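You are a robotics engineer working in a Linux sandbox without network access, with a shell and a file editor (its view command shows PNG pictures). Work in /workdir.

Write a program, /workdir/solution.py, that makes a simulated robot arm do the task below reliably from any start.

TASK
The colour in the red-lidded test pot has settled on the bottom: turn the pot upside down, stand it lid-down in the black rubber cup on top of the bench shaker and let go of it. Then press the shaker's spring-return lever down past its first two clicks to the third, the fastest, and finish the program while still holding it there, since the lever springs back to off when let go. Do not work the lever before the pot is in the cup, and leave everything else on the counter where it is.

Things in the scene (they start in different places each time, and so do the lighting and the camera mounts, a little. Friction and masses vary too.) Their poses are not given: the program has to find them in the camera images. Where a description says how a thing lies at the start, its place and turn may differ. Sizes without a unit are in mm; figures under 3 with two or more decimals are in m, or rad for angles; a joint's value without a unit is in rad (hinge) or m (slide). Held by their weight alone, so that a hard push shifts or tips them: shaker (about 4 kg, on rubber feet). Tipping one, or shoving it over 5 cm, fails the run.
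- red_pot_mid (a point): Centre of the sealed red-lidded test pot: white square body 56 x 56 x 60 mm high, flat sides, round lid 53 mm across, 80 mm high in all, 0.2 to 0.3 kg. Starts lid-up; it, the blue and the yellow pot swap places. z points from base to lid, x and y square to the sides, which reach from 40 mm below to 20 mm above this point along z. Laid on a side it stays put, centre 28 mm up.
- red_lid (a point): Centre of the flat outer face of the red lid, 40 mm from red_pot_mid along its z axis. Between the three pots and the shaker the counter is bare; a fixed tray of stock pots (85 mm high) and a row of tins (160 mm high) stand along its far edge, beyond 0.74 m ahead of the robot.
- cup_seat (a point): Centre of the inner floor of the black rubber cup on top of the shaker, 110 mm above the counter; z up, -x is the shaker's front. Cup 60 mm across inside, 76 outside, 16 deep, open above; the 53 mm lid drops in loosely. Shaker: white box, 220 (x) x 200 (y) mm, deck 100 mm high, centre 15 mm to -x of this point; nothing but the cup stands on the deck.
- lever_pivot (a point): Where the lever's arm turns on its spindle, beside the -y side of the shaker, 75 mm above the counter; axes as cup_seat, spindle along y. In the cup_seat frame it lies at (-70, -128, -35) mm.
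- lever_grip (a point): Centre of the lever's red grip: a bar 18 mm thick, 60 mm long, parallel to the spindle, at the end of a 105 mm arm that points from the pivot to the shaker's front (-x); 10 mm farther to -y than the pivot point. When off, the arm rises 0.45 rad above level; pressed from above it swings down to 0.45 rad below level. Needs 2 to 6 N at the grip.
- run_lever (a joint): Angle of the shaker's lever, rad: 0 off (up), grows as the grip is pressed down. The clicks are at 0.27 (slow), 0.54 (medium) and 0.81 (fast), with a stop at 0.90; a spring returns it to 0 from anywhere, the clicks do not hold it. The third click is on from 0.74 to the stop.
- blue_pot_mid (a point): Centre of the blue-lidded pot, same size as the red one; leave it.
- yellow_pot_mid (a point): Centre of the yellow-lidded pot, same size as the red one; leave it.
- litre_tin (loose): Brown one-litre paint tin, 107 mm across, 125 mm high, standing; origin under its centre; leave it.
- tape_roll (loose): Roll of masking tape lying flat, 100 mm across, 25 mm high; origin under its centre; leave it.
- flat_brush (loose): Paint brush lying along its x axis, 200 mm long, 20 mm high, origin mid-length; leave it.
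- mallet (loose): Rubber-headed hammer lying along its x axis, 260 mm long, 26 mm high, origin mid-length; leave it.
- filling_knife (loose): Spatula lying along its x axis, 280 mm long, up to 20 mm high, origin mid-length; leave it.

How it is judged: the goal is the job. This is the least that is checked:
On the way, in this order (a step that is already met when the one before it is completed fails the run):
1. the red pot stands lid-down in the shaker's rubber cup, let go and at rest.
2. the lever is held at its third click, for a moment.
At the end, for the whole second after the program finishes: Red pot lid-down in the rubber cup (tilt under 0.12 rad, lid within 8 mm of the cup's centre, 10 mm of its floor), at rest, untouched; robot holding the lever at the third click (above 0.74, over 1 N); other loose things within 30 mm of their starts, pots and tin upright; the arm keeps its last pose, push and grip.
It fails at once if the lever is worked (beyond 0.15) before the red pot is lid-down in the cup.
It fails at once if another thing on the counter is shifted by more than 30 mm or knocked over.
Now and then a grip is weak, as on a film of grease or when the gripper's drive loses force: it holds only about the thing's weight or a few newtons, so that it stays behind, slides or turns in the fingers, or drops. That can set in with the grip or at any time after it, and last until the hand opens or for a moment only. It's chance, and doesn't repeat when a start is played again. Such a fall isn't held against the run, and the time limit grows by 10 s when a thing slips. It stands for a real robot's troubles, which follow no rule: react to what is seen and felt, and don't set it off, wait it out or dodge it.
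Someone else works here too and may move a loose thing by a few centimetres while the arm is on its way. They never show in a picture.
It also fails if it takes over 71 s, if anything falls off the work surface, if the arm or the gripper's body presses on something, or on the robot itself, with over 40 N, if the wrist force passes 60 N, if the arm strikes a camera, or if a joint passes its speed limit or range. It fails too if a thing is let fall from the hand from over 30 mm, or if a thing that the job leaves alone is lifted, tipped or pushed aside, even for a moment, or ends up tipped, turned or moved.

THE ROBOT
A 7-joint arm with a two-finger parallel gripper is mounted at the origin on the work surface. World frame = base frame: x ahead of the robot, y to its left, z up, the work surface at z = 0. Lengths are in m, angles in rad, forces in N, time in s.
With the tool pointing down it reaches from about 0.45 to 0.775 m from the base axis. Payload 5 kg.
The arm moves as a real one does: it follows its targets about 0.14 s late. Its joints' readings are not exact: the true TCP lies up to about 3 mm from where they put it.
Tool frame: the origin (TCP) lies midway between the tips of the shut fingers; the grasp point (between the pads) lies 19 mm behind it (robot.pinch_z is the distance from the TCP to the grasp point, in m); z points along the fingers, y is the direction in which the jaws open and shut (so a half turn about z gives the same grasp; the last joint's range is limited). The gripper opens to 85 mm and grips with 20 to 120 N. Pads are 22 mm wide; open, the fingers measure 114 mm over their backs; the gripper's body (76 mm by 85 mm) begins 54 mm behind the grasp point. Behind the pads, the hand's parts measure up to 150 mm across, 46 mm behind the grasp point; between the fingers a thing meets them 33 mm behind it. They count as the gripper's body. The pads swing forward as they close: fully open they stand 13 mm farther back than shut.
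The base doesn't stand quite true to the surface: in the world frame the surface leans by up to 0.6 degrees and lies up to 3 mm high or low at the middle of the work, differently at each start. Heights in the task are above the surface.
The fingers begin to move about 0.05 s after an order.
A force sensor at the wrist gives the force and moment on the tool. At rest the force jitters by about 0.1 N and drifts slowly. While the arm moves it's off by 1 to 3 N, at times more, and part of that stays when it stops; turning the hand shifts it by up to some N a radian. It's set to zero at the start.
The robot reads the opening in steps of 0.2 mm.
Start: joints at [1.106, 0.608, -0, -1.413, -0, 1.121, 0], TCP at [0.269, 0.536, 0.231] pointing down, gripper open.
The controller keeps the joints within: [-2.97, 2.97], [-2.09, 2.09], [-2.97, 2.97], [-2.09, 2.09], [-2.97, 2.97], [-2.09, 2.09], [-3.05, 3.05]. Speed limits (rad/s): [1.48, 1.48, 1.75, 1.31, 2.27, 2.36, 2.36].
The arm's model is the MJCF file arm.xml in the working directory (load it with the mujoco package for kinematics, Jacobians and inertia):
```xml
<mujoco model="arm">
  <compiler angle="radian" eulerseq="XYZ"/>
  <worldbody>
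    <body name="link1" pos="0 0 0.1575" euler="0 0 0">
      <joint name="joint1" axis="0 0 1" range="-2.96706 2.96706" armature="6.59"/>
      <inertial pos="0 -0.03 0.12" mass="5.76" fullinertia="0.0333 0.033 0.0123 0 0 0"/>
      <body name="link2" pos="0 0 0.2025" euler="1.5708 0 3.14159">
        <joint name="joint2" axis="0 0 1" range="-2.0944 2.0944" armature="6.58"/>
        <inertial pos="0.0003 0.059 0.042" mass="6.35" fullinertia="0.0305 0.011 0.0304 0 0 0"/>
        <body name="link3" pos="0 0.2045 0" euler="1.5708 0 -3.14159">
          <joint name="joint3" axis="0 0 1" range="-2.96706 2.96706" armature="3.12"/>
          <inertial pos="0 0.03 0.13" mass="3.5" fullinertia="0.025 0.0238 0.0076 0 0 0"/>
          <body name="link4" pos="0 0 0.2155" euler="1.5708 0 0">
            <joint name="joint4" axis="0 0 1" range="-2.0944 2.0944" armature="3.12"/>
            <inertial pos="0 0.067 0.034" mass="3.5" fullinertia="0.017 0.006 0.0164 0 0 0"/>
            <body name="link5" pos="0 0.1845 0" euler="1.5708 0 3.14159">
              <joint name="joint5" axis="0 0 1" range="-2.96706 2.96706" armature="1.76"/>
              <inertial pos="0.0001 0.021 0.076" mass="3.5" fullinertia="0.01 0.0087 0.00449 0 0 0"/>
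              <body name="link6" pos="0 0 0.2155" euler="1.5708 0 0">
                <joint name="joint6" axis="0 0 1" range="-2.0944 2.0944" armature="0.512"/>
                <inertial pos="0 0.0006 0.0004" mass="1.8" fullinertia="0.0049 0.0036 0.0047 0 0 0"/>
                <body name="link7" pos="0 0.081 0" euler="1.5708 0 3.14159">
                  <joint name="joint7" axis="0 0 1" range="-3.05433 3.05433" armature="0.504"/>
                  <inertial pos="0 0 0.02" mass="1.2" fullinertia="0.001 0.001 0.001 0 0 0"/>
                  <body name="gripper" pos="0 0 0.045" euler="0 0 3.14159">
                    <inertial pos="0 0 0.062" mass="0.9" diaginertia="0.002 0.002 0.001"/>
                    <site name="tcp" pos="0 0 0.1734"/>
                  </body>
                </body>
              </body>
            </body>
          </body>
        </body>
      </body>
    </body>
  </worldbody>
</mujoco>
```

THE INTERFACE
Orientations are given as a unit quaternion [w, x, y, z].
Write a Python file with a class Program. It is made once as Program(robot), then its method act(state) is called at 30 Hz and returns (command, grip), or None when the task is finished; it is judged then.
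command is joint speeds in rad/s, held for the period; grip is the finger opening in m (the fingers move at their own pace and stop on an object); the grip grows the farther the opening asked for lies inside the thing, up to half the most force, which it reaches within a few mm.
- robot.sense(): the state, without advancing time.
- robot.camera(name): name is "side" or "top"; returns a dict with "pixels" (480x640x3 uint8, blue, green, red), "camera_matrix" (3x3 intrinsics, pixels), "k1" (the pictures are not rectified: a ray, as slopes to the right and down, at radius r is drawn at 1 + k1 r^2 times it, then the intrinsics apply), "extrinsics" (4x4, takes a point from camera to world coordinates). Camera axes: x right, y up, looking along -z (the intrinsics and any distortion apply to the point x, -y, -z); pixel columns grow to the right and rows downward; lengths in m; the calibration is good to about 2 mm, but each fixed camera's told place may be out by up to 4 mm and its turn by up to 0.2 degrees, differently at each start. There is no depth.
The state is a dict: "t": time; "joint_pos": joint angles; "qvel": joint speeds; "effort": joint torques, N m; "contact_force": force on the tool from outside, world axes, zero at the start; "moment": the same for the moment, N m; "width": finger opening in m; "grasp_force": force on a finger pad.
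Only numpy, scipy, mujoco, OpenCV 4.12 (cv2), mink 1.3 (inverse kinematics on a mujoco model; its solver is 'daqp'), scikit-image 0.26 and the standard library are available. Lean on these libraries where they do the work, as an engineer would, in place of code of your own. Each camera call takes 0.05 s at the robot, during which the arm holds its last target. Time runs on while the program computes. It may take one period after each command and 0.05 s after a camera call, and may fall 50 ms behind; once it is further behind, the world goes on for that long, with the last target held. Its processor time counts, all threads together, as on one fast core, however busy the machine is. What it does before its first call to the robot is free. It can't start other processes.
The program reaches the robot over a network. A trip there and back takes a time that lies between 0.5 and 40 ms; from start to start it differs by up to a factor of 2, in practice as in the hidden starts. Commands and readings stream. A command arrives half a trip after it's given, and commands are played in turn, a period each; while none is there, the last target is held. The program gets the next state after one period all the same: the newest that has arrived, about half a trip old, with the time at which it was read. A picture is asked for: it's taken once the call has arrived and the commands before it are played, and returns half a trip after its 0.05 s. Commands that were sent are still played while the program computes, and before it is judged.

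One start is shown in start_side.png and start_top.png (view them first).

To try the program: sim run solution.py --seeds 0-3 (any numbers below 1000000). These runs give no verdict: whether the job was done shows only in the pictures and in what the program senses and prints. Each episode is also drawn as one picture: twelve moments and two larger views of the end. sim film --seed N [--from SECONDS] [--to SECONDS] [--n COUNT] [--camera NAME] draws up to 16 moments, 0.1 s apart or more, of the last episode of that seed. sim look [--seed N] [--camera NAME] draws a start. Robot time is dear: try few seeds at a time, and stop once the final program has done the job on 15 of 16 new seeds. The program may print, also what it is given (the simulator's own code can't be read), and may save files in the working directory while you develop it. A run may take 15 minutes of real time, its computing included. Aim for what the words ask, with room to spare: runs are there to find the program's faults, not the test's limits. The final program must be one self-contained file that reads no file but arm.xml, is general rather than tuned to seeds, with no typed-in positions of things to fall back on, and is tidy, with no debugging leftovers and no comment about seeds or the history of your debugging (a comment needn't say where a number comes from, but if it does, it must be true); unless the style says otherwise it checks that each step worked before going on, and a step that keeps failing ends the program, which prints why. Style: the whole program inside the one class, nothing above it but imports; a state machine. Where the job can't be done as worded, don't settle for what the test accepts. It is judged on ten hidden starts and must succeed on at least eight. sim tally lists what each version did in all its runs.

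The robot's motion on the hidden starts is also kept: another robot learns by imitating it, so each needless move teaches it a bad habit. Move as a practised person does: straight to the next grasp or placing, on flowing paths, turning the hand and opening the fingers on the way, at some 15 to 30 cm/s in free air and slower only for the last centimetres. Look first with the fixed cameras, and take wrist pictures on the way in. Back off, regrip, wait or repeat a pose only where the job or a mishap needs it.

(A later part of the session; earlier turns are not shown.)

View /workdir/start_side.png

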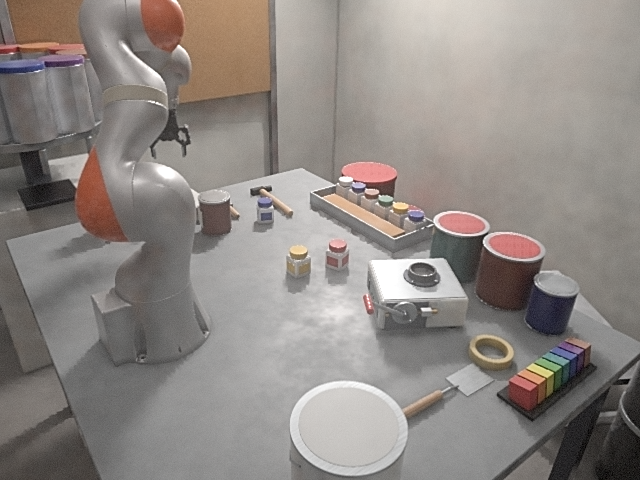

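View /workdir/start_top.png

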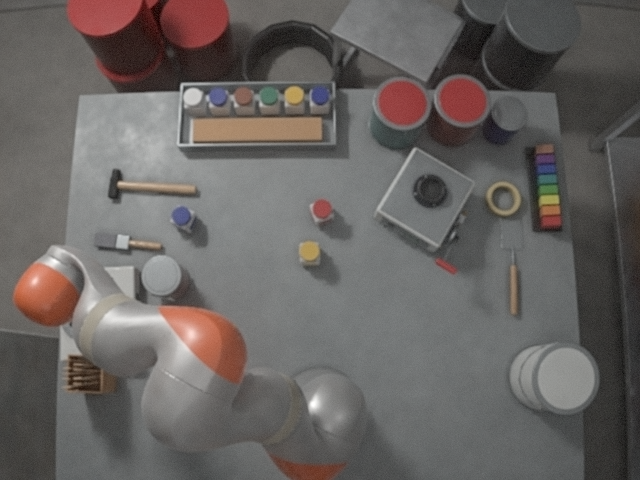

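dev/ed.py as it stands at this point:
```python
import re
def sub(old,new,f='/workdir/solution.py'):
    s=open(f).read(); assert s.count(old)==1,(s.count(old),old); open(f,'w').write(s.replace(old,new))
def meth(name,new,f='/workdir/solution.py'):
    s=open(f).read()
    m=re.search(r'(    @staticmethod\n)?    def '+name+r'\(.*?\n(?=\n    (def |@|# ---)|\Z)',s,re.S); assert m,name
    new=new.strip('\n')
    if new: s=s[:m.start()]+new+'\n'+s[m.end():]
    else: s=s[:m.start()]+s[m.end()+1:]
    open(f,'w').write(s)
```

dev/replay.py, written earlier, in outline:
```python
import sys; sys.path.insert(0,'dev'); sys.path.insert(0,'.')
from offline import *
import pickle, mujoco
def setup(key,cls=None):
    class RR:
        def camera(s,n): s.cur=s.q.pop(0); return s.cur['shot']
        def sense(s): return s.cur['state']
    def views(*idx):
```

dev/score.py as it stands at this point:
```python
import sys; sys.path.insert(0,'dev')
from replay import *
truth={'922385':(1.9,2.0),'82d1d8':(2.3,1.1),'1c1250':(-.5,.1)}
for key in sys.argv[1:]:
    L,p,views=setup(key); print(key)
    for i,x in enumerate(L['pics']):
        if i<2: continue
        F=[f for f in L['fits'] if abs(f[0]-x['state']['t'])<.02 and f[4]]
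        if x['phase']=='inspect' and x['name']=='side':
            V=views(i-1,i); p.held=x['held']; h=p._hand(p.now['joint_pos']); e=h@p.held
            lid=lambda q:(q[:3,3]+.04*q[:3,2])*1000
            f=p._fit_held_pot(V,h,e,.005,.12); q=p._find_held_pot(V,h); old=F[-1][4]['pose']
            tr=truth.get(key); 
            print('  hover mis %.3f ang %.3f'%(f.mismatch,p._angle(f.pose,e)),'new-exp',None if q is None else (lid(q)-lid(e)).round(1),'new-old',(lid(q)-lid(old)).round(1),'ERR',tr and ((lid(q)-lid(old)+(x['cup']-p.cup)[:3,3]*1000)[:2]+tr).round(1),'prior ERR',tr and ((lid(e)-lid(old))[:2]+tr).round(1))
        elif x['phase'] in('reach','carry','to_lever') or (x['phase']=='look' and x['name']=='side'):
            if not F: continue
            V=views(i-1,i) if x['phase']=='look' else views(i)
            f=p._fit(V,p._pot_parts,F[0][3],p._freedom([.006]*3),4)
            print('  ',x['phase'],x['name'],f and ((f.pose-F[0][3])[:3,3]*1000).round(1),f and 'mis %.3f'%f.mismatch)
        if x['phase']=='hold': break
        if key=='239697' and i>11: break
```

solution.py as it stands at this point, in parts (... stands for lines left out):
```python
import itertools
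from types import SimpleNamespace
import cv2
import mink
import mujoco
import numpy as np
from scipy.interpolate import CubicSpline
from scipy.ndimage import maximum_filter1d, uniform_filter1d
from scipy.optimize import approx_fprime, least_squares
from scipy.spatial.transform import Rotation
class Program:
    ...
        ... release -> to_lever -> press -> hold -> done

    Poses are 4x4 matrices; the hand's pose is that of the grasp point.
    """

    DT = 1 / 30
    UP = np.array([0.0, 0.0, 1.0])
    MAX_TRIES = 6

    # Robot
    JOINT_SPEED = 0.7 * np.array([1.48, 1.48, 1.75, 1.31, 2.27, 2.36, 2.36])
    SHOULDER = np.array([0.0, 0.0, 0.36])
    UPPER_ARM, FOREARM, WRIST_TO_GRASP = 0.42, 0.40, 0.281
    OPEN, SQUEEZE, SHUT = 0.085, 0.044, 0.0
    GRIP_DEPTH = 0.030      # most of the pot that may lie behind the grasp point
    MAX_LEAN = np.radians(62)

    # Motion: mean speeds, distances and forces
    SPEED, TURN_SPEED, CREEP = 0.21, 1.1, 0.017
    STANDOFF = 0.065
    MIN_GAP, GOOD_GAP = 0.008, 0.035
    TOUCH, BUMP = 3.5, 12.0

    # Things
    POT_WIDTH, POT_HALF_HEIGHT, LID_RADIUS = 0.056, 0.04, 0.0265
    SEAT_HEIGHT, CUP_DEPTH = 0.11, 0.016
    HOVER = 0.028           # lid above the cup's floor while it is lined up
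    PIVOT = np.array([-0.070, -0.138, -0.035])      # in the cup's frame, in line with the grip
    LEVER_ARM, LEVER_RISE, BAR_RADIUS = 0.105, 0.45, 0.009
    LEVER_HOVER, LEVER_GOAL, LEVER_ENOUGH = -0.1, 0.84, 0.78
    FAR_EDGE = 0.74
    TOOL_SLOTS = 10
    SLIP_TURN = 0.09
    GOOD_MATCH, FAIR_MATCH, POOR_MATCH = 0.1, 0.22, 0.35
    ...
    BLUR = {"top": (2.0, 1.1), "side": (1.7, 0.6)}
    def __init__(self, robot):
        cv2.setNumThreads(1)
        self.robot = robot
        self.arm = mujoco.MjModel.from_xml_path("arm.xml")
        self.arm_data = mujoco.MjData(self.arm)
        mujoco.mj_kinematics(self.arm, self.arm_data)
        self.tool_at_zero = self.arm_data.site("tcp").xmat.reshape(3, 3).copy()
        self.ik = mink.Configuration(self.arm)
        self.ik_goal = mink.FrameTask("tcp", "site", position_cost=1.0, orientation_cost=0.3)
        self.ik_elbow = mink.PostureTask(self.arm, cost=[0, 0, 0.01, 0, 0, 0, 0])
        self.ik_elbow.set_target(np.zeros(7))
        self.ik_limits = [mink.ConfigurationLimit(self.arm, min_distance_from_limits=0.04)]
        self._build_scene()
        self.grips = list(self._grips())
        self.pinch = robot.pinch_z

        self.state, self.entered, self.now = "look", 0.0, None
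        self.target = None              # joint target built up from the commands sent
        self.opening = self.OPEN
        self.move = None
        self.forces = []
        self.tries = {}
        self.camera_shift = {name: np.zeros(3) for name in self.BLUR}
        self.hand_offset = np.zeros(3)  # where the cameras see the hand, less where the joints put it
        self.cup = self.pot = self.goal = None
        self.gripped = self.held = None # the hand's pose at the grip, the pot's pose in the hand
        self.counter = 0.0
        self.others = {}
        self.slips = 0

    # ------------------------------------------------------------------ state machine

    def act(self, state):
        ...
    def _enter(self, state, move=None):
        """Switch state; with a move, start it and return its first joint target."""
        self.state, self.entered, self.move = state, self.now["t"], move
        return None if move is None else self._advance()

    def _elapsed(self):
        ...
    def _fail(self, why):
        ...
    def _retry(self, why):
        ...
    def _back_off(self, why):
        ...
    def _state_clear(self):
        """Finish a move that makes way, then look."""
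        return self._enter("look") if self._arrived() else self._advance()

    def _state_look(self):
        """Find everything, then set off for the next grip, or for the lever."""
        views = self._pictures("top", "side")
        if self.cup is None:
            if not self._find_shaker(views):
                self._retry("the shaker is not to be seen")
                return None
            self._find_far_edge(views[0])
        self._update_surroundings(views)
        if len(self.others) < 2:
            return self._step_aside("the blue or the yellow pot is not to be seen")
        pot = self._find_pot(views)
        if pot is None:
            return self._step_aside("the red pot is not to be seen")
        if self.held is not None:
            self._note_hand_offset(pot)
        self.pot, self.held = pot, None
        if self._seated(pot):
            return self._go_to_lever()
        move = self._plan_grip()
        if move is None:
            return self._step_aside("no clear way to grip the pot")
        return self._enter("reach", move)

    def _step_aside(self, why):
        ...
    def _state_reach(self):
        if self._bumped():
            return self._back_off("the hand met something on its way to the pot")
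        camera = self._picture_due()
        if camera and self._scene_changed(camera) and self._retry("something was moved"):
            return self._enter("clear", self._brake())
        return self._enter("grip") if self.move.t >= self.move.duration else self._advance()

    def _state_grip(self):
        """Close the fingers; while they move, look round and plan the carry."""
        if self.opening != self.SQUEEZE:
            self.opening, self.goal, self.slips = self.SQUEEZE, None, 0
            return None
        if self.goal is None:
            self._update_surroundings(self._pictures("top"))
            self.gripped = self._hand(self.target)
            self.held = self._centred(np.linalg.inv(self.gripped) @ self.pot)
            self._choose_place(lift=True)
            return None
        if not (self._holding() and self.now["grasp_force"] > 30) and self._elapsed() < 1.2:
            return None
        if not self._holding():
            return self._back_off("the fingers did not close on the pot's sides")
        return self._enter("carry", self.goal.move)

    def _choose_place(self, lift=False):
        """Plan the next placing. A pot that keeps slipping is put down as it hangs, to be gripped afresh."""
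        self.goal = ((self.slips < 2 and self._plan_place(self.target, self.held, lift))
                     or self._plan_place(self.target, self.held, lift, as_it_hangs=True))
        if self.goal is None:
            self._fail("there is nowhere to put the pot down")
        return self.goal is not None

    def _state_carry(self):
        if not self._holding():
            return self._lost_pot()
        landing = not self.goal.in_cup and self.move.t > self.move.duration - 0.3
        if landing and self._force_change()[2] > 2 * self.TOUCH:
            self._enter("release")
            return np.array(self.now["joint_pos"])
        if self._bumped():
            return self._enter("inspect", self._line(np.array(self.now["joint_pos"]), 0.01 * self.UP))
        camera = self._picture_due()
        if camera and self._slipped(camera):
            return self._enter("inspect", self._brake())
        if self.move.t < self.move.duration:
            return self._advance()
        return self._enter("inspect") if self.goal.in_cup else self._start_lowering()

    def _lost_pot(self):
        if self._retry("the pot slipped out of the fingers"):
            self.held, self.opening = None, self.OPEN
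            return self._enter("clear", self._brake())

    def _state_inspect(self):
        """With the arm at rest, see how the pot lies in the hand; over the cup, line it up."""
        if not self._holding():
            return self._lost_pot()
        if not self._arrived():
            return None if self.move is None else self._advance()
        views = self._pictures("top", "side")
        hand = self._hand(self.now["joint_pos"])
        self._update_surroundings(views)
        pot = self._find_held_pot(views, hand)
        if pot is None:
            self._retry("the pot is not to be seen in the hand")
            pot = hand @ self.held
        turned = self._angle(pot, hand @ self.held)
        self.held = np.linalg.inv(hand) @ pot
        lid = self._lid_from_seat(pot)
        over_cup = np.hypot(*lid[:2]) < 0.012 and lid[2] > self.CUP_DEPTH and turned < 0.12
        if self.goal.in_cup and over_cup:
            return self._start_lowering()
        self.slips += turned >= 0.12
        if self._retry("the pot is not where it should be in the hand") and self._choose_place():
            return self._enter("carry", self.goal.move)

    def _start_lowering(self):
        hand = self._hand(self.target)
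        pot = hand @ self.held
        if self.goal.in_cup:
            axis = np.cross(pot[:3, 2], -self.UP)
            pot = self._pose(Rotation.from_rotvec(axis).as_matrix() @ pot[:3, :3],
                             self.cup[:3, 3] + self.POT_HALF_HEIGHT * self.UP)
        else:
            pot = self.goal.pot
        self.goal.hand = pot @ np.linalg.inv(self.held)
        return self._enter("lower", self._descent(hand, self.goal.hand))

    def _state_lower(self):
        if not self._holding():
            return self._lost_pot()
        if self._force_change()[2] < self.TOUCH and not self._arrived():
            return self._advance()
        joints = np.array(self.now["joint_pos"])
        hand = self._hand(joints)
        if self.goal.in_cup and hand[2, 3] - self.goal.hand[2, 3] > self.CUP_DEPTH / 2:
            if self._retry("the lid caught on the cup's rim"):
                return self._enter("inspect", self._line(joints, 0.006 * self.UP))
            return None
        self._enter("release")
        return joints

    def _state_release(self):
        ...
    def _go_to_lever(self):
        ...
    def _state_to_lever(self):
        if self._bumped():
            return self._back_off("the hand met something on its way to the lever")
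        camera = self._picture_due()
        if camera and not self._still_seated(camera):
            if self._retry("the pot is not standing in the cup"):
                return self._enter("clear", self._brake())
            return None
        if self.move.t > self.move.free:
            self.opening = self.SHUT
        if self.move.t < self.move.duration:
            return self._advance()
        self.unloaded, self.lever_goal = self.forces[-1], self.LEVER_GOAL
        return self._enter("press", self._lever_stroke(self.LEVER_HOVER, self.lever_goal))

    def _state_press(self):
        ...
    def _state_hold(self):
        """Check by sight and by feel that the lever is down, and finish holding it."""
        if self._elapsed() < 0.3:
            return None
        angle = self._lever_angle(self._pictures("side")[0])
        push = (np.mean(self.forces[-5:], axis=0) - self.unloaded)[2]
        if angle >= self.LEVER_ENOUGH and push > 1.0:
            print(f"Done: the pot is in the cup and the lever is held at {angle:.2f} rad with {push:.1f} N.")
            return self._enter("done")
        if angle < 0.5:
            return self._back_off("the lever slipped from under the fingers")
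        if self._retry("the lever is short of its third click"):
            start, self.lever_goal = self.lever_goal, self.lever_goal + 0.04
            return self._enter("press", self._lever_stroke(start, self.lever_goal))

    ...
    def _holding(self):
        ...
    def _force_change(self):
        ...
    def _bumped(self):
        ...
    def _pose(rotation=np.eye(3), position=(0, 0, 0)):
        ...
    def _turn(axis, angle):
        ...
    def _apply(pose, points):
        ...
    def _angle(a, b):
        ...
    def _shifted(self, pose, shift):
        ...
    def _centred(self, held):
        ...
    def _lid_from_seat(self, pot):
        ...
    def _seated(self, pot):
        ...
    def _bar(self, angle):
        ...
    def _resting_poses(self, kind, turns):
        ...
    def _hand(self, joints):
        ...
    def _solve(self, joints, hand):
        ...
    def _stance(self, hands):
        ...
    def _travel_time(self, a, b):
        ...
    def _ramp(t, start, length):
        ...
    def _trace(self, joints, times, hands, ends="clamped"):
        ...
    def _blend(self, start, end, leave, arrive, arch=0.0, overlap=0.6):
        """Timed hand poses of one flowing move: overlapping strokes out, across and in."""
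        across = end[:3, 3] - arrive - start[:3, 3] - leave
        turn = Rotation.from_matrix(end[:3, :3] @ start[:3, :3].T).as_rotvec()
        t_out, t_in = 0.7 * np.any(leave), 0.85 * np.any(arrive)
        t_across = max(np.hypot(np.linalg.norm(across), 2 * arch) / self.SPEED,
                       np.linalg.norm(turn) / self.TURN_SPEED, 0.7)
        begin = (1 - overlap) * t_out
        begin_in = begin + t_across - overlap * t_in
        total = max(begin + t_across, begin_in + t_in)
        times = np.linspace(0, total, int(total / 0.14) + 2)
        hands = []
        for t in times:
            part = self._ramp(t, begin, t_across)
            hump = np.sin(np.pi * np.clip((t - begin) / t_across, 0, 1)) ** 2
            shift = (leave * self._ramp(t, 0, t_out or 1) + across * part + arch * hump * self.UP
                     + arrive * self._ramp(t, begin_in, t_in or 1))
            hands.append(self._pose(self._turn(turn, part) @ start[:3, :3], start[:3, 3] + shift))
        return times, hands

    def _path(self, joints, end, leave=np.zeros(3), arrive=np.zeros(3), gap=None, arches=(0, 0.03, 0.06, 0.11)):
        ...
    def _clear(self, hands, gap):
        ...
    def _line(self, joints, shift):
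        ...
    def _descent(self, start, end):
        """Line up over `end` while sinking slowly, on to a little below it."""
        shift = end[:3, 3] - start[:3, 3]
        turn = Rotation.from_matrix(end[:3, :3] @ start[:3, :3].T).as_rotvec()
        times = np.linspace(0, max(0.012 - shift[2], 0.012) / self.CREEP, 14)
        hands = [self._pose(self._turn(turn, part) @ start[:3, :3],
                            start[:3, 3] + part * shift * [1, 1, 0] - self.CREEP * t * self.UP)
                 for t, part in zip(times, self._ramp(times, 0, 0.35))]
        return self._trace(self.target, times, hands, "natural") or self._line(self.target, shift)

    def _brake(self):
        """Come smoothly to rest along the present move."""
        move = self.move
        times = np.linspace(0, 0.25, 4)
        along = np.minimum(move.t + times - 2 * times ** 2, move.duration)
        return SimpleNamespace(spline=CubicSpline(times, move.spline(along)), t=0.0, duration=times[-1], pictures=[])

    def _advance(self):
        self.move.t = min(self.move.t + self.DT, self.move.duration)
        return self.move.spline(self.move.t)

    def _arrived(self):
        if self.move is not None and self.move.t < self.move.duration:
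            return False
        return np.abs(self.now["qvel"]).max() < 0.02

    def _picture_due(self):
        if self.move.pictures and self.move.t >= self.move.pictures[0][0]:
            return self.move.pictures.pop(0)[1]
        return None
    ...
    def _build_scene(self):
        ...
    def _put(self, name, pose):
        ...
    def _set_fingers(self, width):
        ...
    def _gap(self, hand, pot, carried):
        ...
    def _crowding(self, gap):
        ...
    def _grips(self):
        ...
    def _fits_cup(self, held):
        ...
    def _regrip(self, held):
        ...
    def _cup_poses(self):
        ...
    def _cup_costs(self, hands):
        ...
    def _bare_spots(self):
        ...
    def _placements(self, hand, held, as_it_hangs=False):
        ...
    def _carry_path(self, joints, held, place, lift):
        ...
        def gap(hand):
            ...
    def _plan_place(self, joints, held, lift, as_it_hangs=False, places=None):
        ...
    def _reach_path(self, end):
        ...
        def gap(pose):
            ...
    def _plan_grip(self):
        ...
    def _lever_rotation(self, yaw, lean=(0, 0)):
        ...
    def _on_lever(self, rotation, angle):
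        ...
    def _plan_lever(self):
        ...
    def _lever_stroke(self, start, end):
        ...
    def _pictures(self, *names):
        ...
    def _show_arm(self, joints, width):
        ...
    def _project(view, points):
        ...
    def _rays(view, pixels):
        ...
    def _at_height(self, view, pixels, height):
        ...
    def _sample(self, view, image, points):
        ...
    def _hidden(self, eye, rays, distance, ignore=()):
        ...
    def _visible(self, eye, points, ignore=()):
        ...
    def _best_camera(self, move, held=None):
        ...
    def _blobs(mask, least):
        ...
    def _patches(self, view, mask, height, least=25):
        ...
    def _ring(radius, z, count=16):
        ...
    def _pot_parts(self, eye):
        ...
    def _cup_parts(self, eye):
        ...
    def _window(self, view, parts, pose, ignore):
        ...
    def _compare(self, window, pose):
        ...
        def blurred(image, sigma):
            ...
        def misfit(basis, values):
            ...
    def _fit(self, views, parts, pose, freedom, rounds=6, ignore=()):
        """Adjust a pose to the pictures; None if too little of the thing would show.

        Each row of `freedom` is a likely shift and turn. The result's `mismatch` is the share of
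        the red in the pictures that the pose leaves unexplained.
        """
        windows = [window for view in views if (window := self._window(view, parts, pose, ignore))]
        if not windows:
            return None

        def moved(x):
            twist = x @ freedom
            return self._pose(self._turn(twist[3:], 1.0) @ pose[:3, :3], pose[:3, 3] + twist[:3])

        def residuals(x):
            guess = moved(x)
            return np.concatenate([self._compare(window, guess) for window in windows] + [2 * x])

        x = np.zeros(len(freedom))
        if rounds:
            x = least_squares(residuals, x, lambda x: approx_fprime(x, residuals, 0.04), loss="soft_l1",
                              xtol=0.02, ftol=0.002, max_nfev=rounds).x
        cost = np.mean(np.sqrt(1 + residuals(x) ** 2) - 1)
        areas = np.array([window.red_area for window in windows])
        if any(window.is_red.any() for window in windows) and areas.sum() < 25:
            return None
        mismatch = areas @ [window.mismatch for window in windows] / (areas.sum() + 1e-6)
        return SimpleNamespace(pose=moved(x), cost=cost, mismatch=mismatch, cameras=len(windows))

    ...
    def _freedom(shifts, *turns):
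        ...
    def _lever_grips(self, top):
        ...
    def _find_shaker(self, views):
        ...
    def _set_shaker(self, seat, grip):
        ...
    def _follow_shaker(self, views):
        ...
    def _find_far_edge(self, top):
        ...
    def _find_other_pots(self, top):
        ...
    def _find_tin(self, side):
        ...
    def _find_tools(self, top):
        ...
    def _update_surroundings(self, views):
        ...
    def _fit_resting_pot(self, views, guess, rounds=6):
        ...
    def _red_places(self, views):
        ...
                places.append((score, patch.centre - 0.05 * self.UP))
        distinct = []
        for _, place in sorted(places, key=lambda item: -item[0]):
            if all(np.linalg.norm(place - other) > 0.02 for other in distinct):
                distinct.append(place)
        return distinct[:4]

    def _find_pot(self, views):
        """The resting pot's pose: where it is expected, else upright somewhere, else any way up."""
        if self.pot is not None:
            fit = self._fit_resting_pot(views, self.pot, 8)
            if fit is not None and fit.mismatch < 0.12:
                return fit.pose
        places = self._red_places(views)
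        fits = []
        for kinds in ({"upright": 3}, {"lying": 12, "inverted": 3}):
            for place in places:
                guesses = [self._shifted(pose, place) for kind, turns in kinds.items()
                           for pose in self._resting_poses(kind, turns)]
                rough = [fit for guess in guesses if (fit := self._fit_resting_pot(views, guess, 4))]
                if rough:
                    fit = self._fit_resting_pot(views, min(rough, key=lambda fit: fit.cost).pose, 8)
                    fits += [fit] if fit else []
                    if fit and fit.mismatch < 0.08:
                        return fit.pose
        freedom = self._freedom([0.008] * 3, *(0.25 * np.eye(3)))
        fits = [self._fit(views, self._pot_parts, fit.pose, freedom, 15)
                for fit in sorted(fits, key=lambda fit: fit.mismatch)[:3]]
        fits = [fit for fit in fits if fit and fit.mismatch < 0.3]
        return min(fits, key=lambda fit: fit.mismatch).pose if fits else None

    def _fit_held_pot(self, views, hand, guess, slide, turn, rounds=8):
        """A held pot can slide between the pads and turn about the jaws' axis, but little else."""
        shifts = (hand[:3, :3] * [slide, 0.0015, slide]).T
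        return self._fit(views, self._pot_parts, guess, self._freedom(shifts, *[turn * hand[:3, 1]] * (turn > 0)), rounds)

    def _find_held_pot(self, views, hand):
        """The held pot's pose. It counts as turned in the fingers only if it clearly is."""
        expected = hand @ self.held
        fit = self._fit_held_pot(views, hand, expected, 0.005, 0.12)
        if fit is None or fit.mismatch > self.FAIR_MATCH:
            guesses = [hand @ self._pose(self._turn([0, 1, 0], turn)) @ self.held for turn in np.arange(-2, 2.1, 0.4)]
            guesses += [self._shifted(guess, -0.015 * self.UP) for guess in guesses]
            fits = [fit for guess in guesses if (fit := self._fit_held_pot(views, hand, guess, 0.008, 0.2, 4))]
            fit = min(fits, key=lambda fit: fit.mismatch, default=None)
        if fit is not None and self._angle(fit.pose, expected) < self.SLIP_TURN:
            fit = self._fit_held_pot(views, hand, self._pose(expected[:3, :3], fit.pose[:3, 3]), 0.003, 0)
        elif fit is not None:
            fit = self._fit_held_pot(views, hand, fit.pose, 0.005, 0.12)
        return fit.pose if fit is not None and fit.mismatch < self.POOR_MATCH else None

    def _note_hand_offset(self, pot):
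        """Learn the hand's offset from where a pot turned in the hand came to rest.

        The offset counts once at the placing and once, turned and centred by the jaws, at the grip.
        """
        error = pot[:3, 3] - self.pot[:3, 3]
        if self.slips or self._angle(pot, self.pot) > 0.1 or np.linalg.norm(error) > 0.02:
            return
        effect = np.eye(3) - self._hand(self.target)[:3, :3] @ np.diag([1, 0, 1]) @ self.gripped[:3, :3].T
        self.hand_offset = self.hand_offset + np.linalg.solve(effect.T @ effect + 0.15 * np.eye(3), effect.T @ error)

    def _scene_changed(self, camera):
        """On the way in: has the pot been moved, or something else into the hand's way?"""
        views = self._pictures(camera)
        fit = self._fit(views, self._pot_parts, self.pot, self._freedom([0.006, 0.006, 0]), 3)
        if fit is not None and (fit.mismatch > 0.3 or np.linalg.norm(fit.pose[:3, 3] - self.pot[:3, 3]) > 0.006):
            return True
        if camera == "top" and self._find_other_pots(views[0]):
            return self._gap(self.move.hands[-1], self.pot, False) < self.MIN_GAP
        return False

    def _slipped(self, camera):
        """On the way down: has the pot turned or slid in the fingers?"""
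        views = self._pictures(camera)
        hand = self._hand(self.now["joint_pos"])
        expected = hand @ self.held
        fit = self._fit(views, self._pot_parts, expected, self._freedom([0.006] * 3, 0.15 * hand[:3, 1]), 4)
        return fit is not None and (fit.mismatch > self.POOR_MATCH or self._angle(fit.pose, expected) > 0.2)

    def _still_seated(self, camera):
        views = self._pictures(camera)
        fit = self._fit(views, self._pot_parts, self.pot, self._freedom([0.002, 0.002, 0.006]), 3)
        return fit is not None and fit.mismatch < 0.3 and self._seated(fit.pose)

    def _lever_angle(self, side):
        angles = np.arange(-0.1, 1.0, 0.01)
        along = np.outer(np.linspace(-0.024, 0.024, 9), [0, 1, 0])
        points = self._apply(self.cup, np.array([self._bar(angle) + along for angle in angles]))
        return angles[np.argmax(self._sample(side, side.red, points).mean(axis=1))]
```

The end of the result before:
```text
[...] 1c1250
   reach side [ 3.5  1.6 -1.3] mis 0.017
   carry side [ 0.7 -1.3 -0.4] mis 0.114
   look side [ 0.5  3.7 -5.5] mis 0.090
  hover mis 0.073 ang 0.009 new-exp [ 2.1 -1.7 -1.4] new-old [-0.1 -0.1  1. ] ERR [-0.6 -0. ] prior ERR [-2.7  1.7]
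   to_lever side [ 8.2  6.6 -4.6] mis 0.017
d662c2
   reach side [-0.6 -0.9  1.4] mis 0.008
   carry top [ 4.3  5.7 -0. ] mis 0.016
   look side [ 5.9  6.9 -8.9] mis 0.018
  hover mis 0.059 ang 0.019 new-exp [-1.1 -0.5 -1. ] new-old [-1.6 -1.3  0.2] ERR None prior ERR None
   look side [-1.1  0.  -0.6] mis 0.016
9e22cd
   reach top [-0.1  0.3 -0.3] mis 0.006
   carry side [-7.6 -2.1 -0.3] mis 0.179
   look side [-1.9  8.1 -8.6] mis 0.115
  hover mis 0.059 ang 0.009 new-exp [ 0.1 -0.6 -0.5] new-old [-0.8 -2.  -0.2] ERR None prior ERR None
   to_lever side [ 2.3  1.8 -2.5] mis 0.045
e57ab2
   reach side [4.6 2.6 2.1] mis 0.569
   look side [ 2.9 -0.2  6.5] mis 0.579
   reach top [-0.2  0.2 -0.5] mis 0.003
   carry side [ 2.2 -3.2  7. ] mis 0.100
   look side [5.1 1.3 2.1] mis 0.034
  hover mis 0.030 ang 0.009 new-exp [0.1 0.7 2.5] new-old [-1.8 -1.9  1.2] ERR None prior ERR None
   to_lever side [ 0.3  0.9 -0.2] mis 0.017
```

```bash
cd /workdir; cat > dev/e6.py <<'E'
from ed import *
sub('approx_fprime(x, residuals, 0.04)','approx_fprime(x, residuals, 0.01)')
sub('+ [2 * x])','+ [3 * x])')
meth('_note_hand_offset','''
    def _note_hand_offset(self, seen, expected):
        """Learn the hand's offset, once per grip, from where a pot that it has turned ends up.

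        The offset counts once here and once, turned and centred by the jaws, at the grip.
        """
        gripped, self.gripped = self.gripped, None
        error = seen[:3, 3] - expected[:3, 3]
        if gripped is None or self._angle(seen, expected) > self.SLIP_TURN or np.linalg.norm(error) > 0.016:
            return
        effect = np.eye(3) - self._hand(self.target)[:3, :3] @ np.diag([1, 0, 1]) @ gripped[:3, :3].T
        self.offset_weight = self.offset_weight + effect.T @ effect
        self.hand_offset = self.hand_offset + np.linalg.solve(self.offset_weight, effect.T @ error)
''')
sub('self._note_hand_offset(pot)','self._note_hand_offset(pot, self.pot)')
sub('''        self.cup = self.pot = self.goal = None
''','''        self.offset_weight = 0.15 * np.eye(3)
        self.cup = self.pot = self.goal = None
''')
sub('''        self.slips = 0

''','''        self.slips = 0
        self.on_rim = False

''')
meth('_state_inspect','''
    def _state_inspect(self):
        """With the arm at rest, see how the pot lies in the hand; over the cup, line it up."""
        if not self._holding():
            return self._lost_pot()
        if not self._arrived():
            return None if self.move is None else self._advance()
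        views = self._pictures("top", "side")
        self._update_surroundings(views)
        hand = self._hand(self.now["joint_pos"])
        expected, pot = hand @ self.held, self._find_held_pot(views, hand)
        on_rim, self.on_rim = self.on_rim, False
        if pot is None:
            self.slips = self.MAX_SLIPS
            return self._carry_again("the pot cannot be made out in the hand", on_rim)
        turned = self._angle(pot, expected) >= self.SLIP_TURN
        if on_rim and not turned:
            # Touch gives the lid's height, and so its place along the side camera's line of sight.
            ray = pot[:3, 3] - self.eyes["side"]
            rise = np.clip(self.CUP_DEPTH - self._lid_from_seat(pot)[2], -0.004, 0.004)
            pot = self._shifted(pot, ray * rise / ray[2])
        self._note_hand_offset(pot, expected)
        self.held = np.linalg.inv(self._hand(self.now["joint_pos"])) @ pot
        lid = self._lid_from_seat(pot)
        if self.goal.in_cup and not turned and np.hypot(*lid[:2]) < 0.012 and lid[2] < 2 * self.HOVER:
            return self._start_lowering(hop=0.005 * (lid[2] < self.CUP_DEPTH + 0.004))
        self.slips += turned
        return self._carry_again("the pot is not where it should be", on_rim)

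    def _carry_again(self, why, lift):
        if self._retry(why) and self._choose_place(lift):
            return self._enter("carry", self.goal.move)
        return None
''')
sub('def _start_lowering(self):','def _start_lowering(self, hop=0.0):')
sub('self._descent(hand, self.goal.hand)','self._descent(hand, self.goal.hand, hop)')
sub('self.slips < 2 and','self.slips < self.MAX_SLIPS and')
sub('MAX_TRIES = 6','MAX_TRIES, MAX_SLIPS = 6, 2')
sub('''            if self._retry("the lid caught on the cup's rim"):
                return self._enter("inspect", self._line(joints, 0.006 * self.UP))
            return None
        self._enter("release")
        return joints
''','''            self.on_rim = True
            if self._retry("the lid caught on the cup's rim"):
                self._enter("inspect")
        else:
            self._enter("release")
        return joints
''')
meth('_descent','''
    def _descent(self, start, end, hop):
        """Line up over `end`, hopping clear of the cup's rim if need be, and sink slowly to a little below it."""
        shift = end[:3, 3] - start[:3, 3]
        turn = Rotation.from_matrix(end[:3, :3] @ start[:3, :3].T).as_rotvec()
        wait = 0.5 * (hop > 0)
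        times = np.linspace(0, wait + max(0.012 + hop - shift[2], 0.012) / self.CREEP, 20)
        heights = hop * self._ramp(times, 0, 0.3) - self.CREEP * np.maximum(times - wait, 0)
        hands = [self._pose(self._turn(turn, part) @ start[:3, :3],
                            start[:3, 3] + part * shift * [1, 1, 0] + height * self.UP)
                 for height, part in zip(heights, self._ramp(times, wait / 2, 0.35))]
        return self._trace(self.target, times, hands, "natural") or self._line(self.target, shift)
''')
sub('''        if not (self._holding() and self.now["grasp_force"] > 30) and self._elapsed() < 1.2:
            return None
        if not self._holding():
            return self._back_off("the fingers did not close on the pot's sides")
        return self._enter("carry", self.goal.move)
''','''        if self._holding() and self.now["grasp_force"] > self.FIRM_GRIP:
            return self._enter("carry", self.goal.move)
        if self._elapsed() < 1.0:
            return None
        if not self._holding():
            return self._back_off("the fingers did not close on the pot's sides")
        if self._retry("the grip feels weak"):
            self.held, self.opening = None, self.OPEN
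            self._enter("clear")
        return None
''')
sub('TOUCH, BUMP = 3.5, 12.0','TOUCH, BUMP, FIRM_GRIP = 3.5, 12.0, 20.0')
sub('''        return self._enter("look") if self._arrived() else self._advance()

    def _state_look''','''        return self._enter("look") if self._arrived() else self._advance()

    def _state_look''')
meth('_advance','''
    def _advance(self):
        """The next joint target of the present move, if there is one."""
        if self.move is None:
            return None
        self.move.t = min(self.move.t + self.DT, self.move.duration)
        return self.move.spline(self.move.t)
''')
sub('return None if move is None else self._advance()','return self._advance()')
sub('return None if self.move is None else self._advance()','return self._advance()')
sub('''        turn = Rotation.from_matrix(end[:3, :3] @ start[:3, :3].T).as_rotvec()
        t_out''','''        turn = Rotation.from_matrix(end[:3, :3] @ start[:3, :3].T).as_rotvec()
        spin = np.diff(self._stance(np.array([start, end])).joints[:, 6])[0]
        if np.linalg.norm(turn) > 2.5 and spin * (turn @ start[:3, 2]) < -4:
            turn *= 1 - 2 * np.pi / np.linalg.norm(turn)    # the other way round suits the last joint
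        t_out''')
meth('_find_pot','''
    def _find_pot(self, views):
        """The resting pot's pose: where it is expected, else upright somewhere, else any way up."""
        fits = []
        for guesses in self._pot_guesses(views):
            rough = [fit for guess in guesses if (fit := self._fit_resting_pot(views, guess, 4))]
            fit = min(rough, key=lambda fit: fit.cost, default=None)
            fit = fit and self._fit_resting_pot(views, fit.pose, 6)
            if fit is not None:
                fits.append(fit)
                unsurprising = len(guesses) == 1 or self.pot is None
                if fit.mismatch < (self.FAIR_MATCH if unsurprising else self.GOOD_MATCH) / 1.5:
                    break
        fits = [self._allow_tilt(views, fit) for fit in sorted(fits, key=lambda fit: fit.mismatch)[:2]]
        fit = min(fits, key=lambda fit: fit.mismatch, default=None)
        return fit.pose if fit is not None and fit.mismatch < self.POOR_MATCH else None

    def _pot_guesses(self, views):
        if self.pot is not None:
            yield [self.pot]
        places = self._red_places(views)
        upright = self._resting_poses("upright", 3)
        any_way = upright + self._resting_poses("lying", 12) + self._resting_poses("inverted", 3)
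        for poses in [upright] * (self.pot is None) + [any_way]:
            for place in places:
                yield [self._shifted(pose, place) for pose in poses]

    def _allow_tilt(self, views, fit):
        """A pot on the shaker, or one that fits badly, may be propped up on something."""
        if fit.mismatch < self.GOOD_MATCH and fit.pose[2, 3] < self.counter + 0.06:
            return fit
        tilted = fit
        for _ in range(2):
            tilted = tilted and self._fit(views, self._pot_parts, tilted.pose, self._freedom([0.006] * 3, *(0.2 * np.eye(3))))
        better = tilted and tilted.mismatch < 0.8 * fit.mismatch and self._angle(tilted.pose, fit.pose) > 0.15
        return tilted if better else fit
''')
meth('_scene_changed','''
    def _glance(self, camera, expected, *turns):
        """A quick fit to one picture, across the line of sight: the view and (shift, turn, mismatch), or None."""
        view = self._pictures(camera)[0]
        pose = expected()
        fit = self._fit([view], self._pot_parts, pose, self._freedom(0.006 * view.rotation.T[:2], *turns), 4)
        return view, fit and (np.linalg.norm(fit.pose[:3, 3] - pose[:3, 3]), self._angle(fit.pose, pose), fit.mismatch)

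    def _scene_changed(self, camera):
        """On the way in: has the pot been moved, or something else into the hand's way?"""
        view = self._pictures(camera)[0]
        if self._departs(view, self.pot, 0.007, 0.2, 0.1 * self.UP):
            return True
        if camera == "top" and self._find_other_pots(view):
            return self._gap(self.move.hands[-1], self.pot, False) < self.MIN_GAP
        return False
''')
meth('_glance','''
    def _departs(self, view, pose, shift, angle, *turns):
        """A quick check on one picture: is the pot shifted or turned from `pose` by more than this?"""
        fit = self._fit([view], self._pot_parts, pose, self._freedom(0.006 * view.rotation.T[:2], *turns), 4)
        return fit is not None and (fit.mismatch > self.POOR_MATCH or self._angle(fit.pose, pose) > angle
                                    or np.linalg.norm(fit.pose[:3, 3] - pose[:3, 3]) > shift)
''')
meth('_slipped','''
    def _slipped(self, camera):
        """On the way down: has the pot turned or slid in the fingers?"""
        view = self._pictures(camera)[0]
        hand = self._hand(self.now["joint_pos"])
        return self._departs(view, hand @ self.held, 0.016, 0.2, 0.15 * hand[:3, 1])
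''')
meth('_still_seated','''
    def _unseated(self, camera):
        """On the way out: is the pot anything but upright in the cup?"""
        return self._departs(self._pictures(camera)[0], self.pot, 0.007, 0.13, *(0.1 * np.eye(3)[:2]))
''')
sub('camera and not self._still_seated(camera)','camera and self._unseated(camera)')
meth('_lever_angle','''
    def _lever_angle(self, side):
        """The lever's angle, from the two ends of its grip, which the fingers leave in view."""
        angles = np.arange(-0.2, 1.1, 0.01)
        along = np.outer([-0.026, -0.023, 0.016, 0.02, 0.024], [0, 1, 0])
        points = self._apply(self.cup, np.array([self._bar(angle) + along for angle in angles]))
        redness = self._sample(side, side.red, points).mean(axis=1)
        weights = np.maximum(redness - 0.6 * redness.max(), 0)
        return angles @ weights / weights.sum() if redness.max() > 8 else np.nan
''')
E
cd dev; python e6.py; cd ..; cat > dev/lev.py <<'E'
import sys; sys.path.insert(0,'dev')
from replay import *
for key in sys.argv[1:]:
    L,p,views=setup(key); print(key,'%.3f %.3f'%(p._lever_angle(views(1)[0]),p._lever_angle(views(len(L['pics'])-1)[0])))
out=[]
for i in range(24):
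    p=solution.Program(R(load(i))); V=p._pictures('top','side'); p._find_shaker(V); out.append(p._lever_angle(V[1]))
print(np.round(out,2))
E
export OMP_NUM_THREADS=1; python dev/lev.py 922385 82d1d8 1c1250 d662c2 9e22cd e57ab2; python dev/score.py 922385 82d1d8 1c1250;python dev/offline.py | grep -E "NO|cup" | cut -c1-150
```

```text
922385 -0.017 0.873
82d1d8 -0.020 0.859
1c1250 -0.009 0.904
d662c2 -0.004 0.824
9e22cd -0.016 0.833
e57ab2 -0.012 0.857
[-0.   -0.02 -0.01 -0.   -0.02 -0.02 -0.01 -0.   -0.01 -0.03 -0.02 -0.02 -0.01 -0.02 -0.02  0.01 -0.01 -0.01  0.01  0.02 -0.   -0.02 -0.01 -0.02]
922385
   reach top [ 1.1 -0.2 -0.2] mis 0.004
   carry side [-4.8  0.2  0.9] mis 0.138
   look side [-3.8  3.5 -2.7] mis 0.035
  hover mis 0.116 ang 0.008 new-exp [-0.5 -1.2 -5.1] new-old [-1.6 -2.7  0.7] ERR [ 0.3 -0.7] prior ERR [0.8 0.5]
   to_lever side [ 1.1  1.2 -1.3] mis 0.012
82d1d8
   reach top [1.  1.3 0.6] mis 0.004
   carry side [3.2 3.3 2.7] mis 0.097
   look side [-0.5 -1.2  2.7] mis 0.042
  hover mis 0.042 ang 0.015 new-exp [ 0.2  0.1 -1.8] new-old [-1.7 -2.   0.2] ERR [ 0.6 -0.9] prior ERR [ 0.4 -1. ]
   to_lever side [-0.3  0.3 -0.9] mis 0.006
1c1250
   reach side [ 2.2 -0.2 -0.3] mis 0.018
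   carry side [ 0.8 -1.1 -0.4] mis 0.114
   look side [ 0.4  3.6 -5.5] mis 0.091
  hover mis 0.073 ang 0.008 new-exp [ 2.  -1.7 -1.3] new-old [-0.1 -0.1  1.1] ERR [-0.7 -0. ] prior ERR [-2.7  1.7]
   to_lever side [ 4.7  3.2 -1.7] mis 0.016
0 cup [ 0.541 -0.226  0.109] pot [0.593 0.146 0.041] mis 0.004 2 far 0.83 -0.13 t 0.06 0.14 0.18
1 cup [ 0.538 -0.256  0.108] pot [ 0.511 -0.005  0.038] mis 0.013 2 far 0.74 -0.13 t 0.07 0.13 0.15
2 cup [ 0.58  -0.308  0.11 ] pot [0.658 0.033 0.043] mis 0.003 2 far 0.83 -0.13 t 0.05 0.13 0.11
3 cup [ 0.626 -0.266  0.11 ] pot [0.502 0.365 0.035] mis 0.011 2 far 0.83 -0.13 t 0.05 0.14 0.21
4 cup [ 0.605 -0.226  0.111] pot [0.561 0.154 0.04 ] mis 0.007 2 far 0.82 -0.13 t 0.05 0.14 0.17
5 cup [ 0.516 -0.255  0.11 ] pot [0.566 0.228 0.044] mis 0.011 2 far 0.83 -0.13 t 0.05 0.14 0.10
6 cup [ 0.541 -0.261  0.111] pot [0.625 0.29  0.039] mis 0.014 2 far 0.83 -0.13 t 0.06 0.15 0.17
7 cup [ 0.575 -0.251  0.111] pot [0.518 0.457 0.044] mis 0.005 2 far 0.83 -0.13 t 0.06 0.14 0.24
8 cup [ 0.554 -0.141  0.109] pot [0.632 0.032 0.037] mis 0.006 2 far 0.82 -0.13 t 0.06 0.14 0.10
9 cup [ 0.581 -0.169  0.11 ] pot [0.482 0.042 0.038] mis 0.004 2 far 0.83 -0.13 t 0.06 0.13 0.16
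10 cup [ 0.548 -0.287  0.111] pot [0.669 0.087 0.042] mis 0.007 2 far 0.83 -0.13 t 0.05 0.15 0.13
11 cup [ 0.584 -0.085  0.11 ] pot [0.484 0.06  0.039] mis 0.009 2 far 0.82 -0.13 t 0.05 0.13 0.15
12 cup [ 0.584 -0.109  0.111] pot [0.493 0.068 0.037] mis 0.009 2 far 0.83 -0.13 t 0.06 0.14 0.16
13 cup [ 0.609 -0.232  0.109] pot [0.537 0.204 0.04 ] mis 0.004 2 far 0.83 -0.13 t 0.05 0.13 0.20
14 cup [ 0.592 -0.107  0.11 ] pot [0.627 0.197 0.038] mis 0.006 2 far 0.83 -0.13 t 0.06 0.14 0.12
15 cup [ 0.55  -0.245  0.108] pot [0.632 0.233 0.042] mis 0.009 2 far 0.82 -0.13 t 0.06 0.13 0.10
16 cup [ 0.556 -0.059  0.111] pot [0.429 0.436 0.038] mis 0.009 2 far 0.83 -0.13 t 0.06 0.13 0.08
17 cup [ 0.538 -0.312  0.11 ] pot [0.431 0.355 0.042] mis 0.010 2 far 0.82 -0.13 t 0.05 0.12 0.11
18 cup [ 0.57  -0.234  0.111] pot [0.438 0.274 0.043] mis 0.009 2 far 0.83 -0.13 t 0.06 0.14 0.14
19 cup [ 0.508 -0.281  0.109] pot [0.444 0.089 0.042] mis 0.007 2 far 0.83 -0.13 t 0.06 0.14 0.14
20 cup [ 0.569 -0.203  0.111] pot [ 0.613 -0.026  0.038] mis 0.003 2 far 0.83 -0.13 t 0.06 0.15 0.14
21 cup [ 0.513 -0.14   0.109] pot [0.632 0.308 0.033] mis 0.006 2 far 0.83 -0.13 t 0.06 0.14 0.12
22 cup [ 0.569 -0.248  0.11 ] pot [ 0.521 -0.042  0.038] mis 0.005 2 far 0.83 -0.13 t 0.05 0.13 0.15
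23 cup [ 0.543 -0.177  0.111] pot [0.579 0.34  0.035] mis 0.016 2 far 0.83 -0.13 t 0.06 0.14 0.09
```

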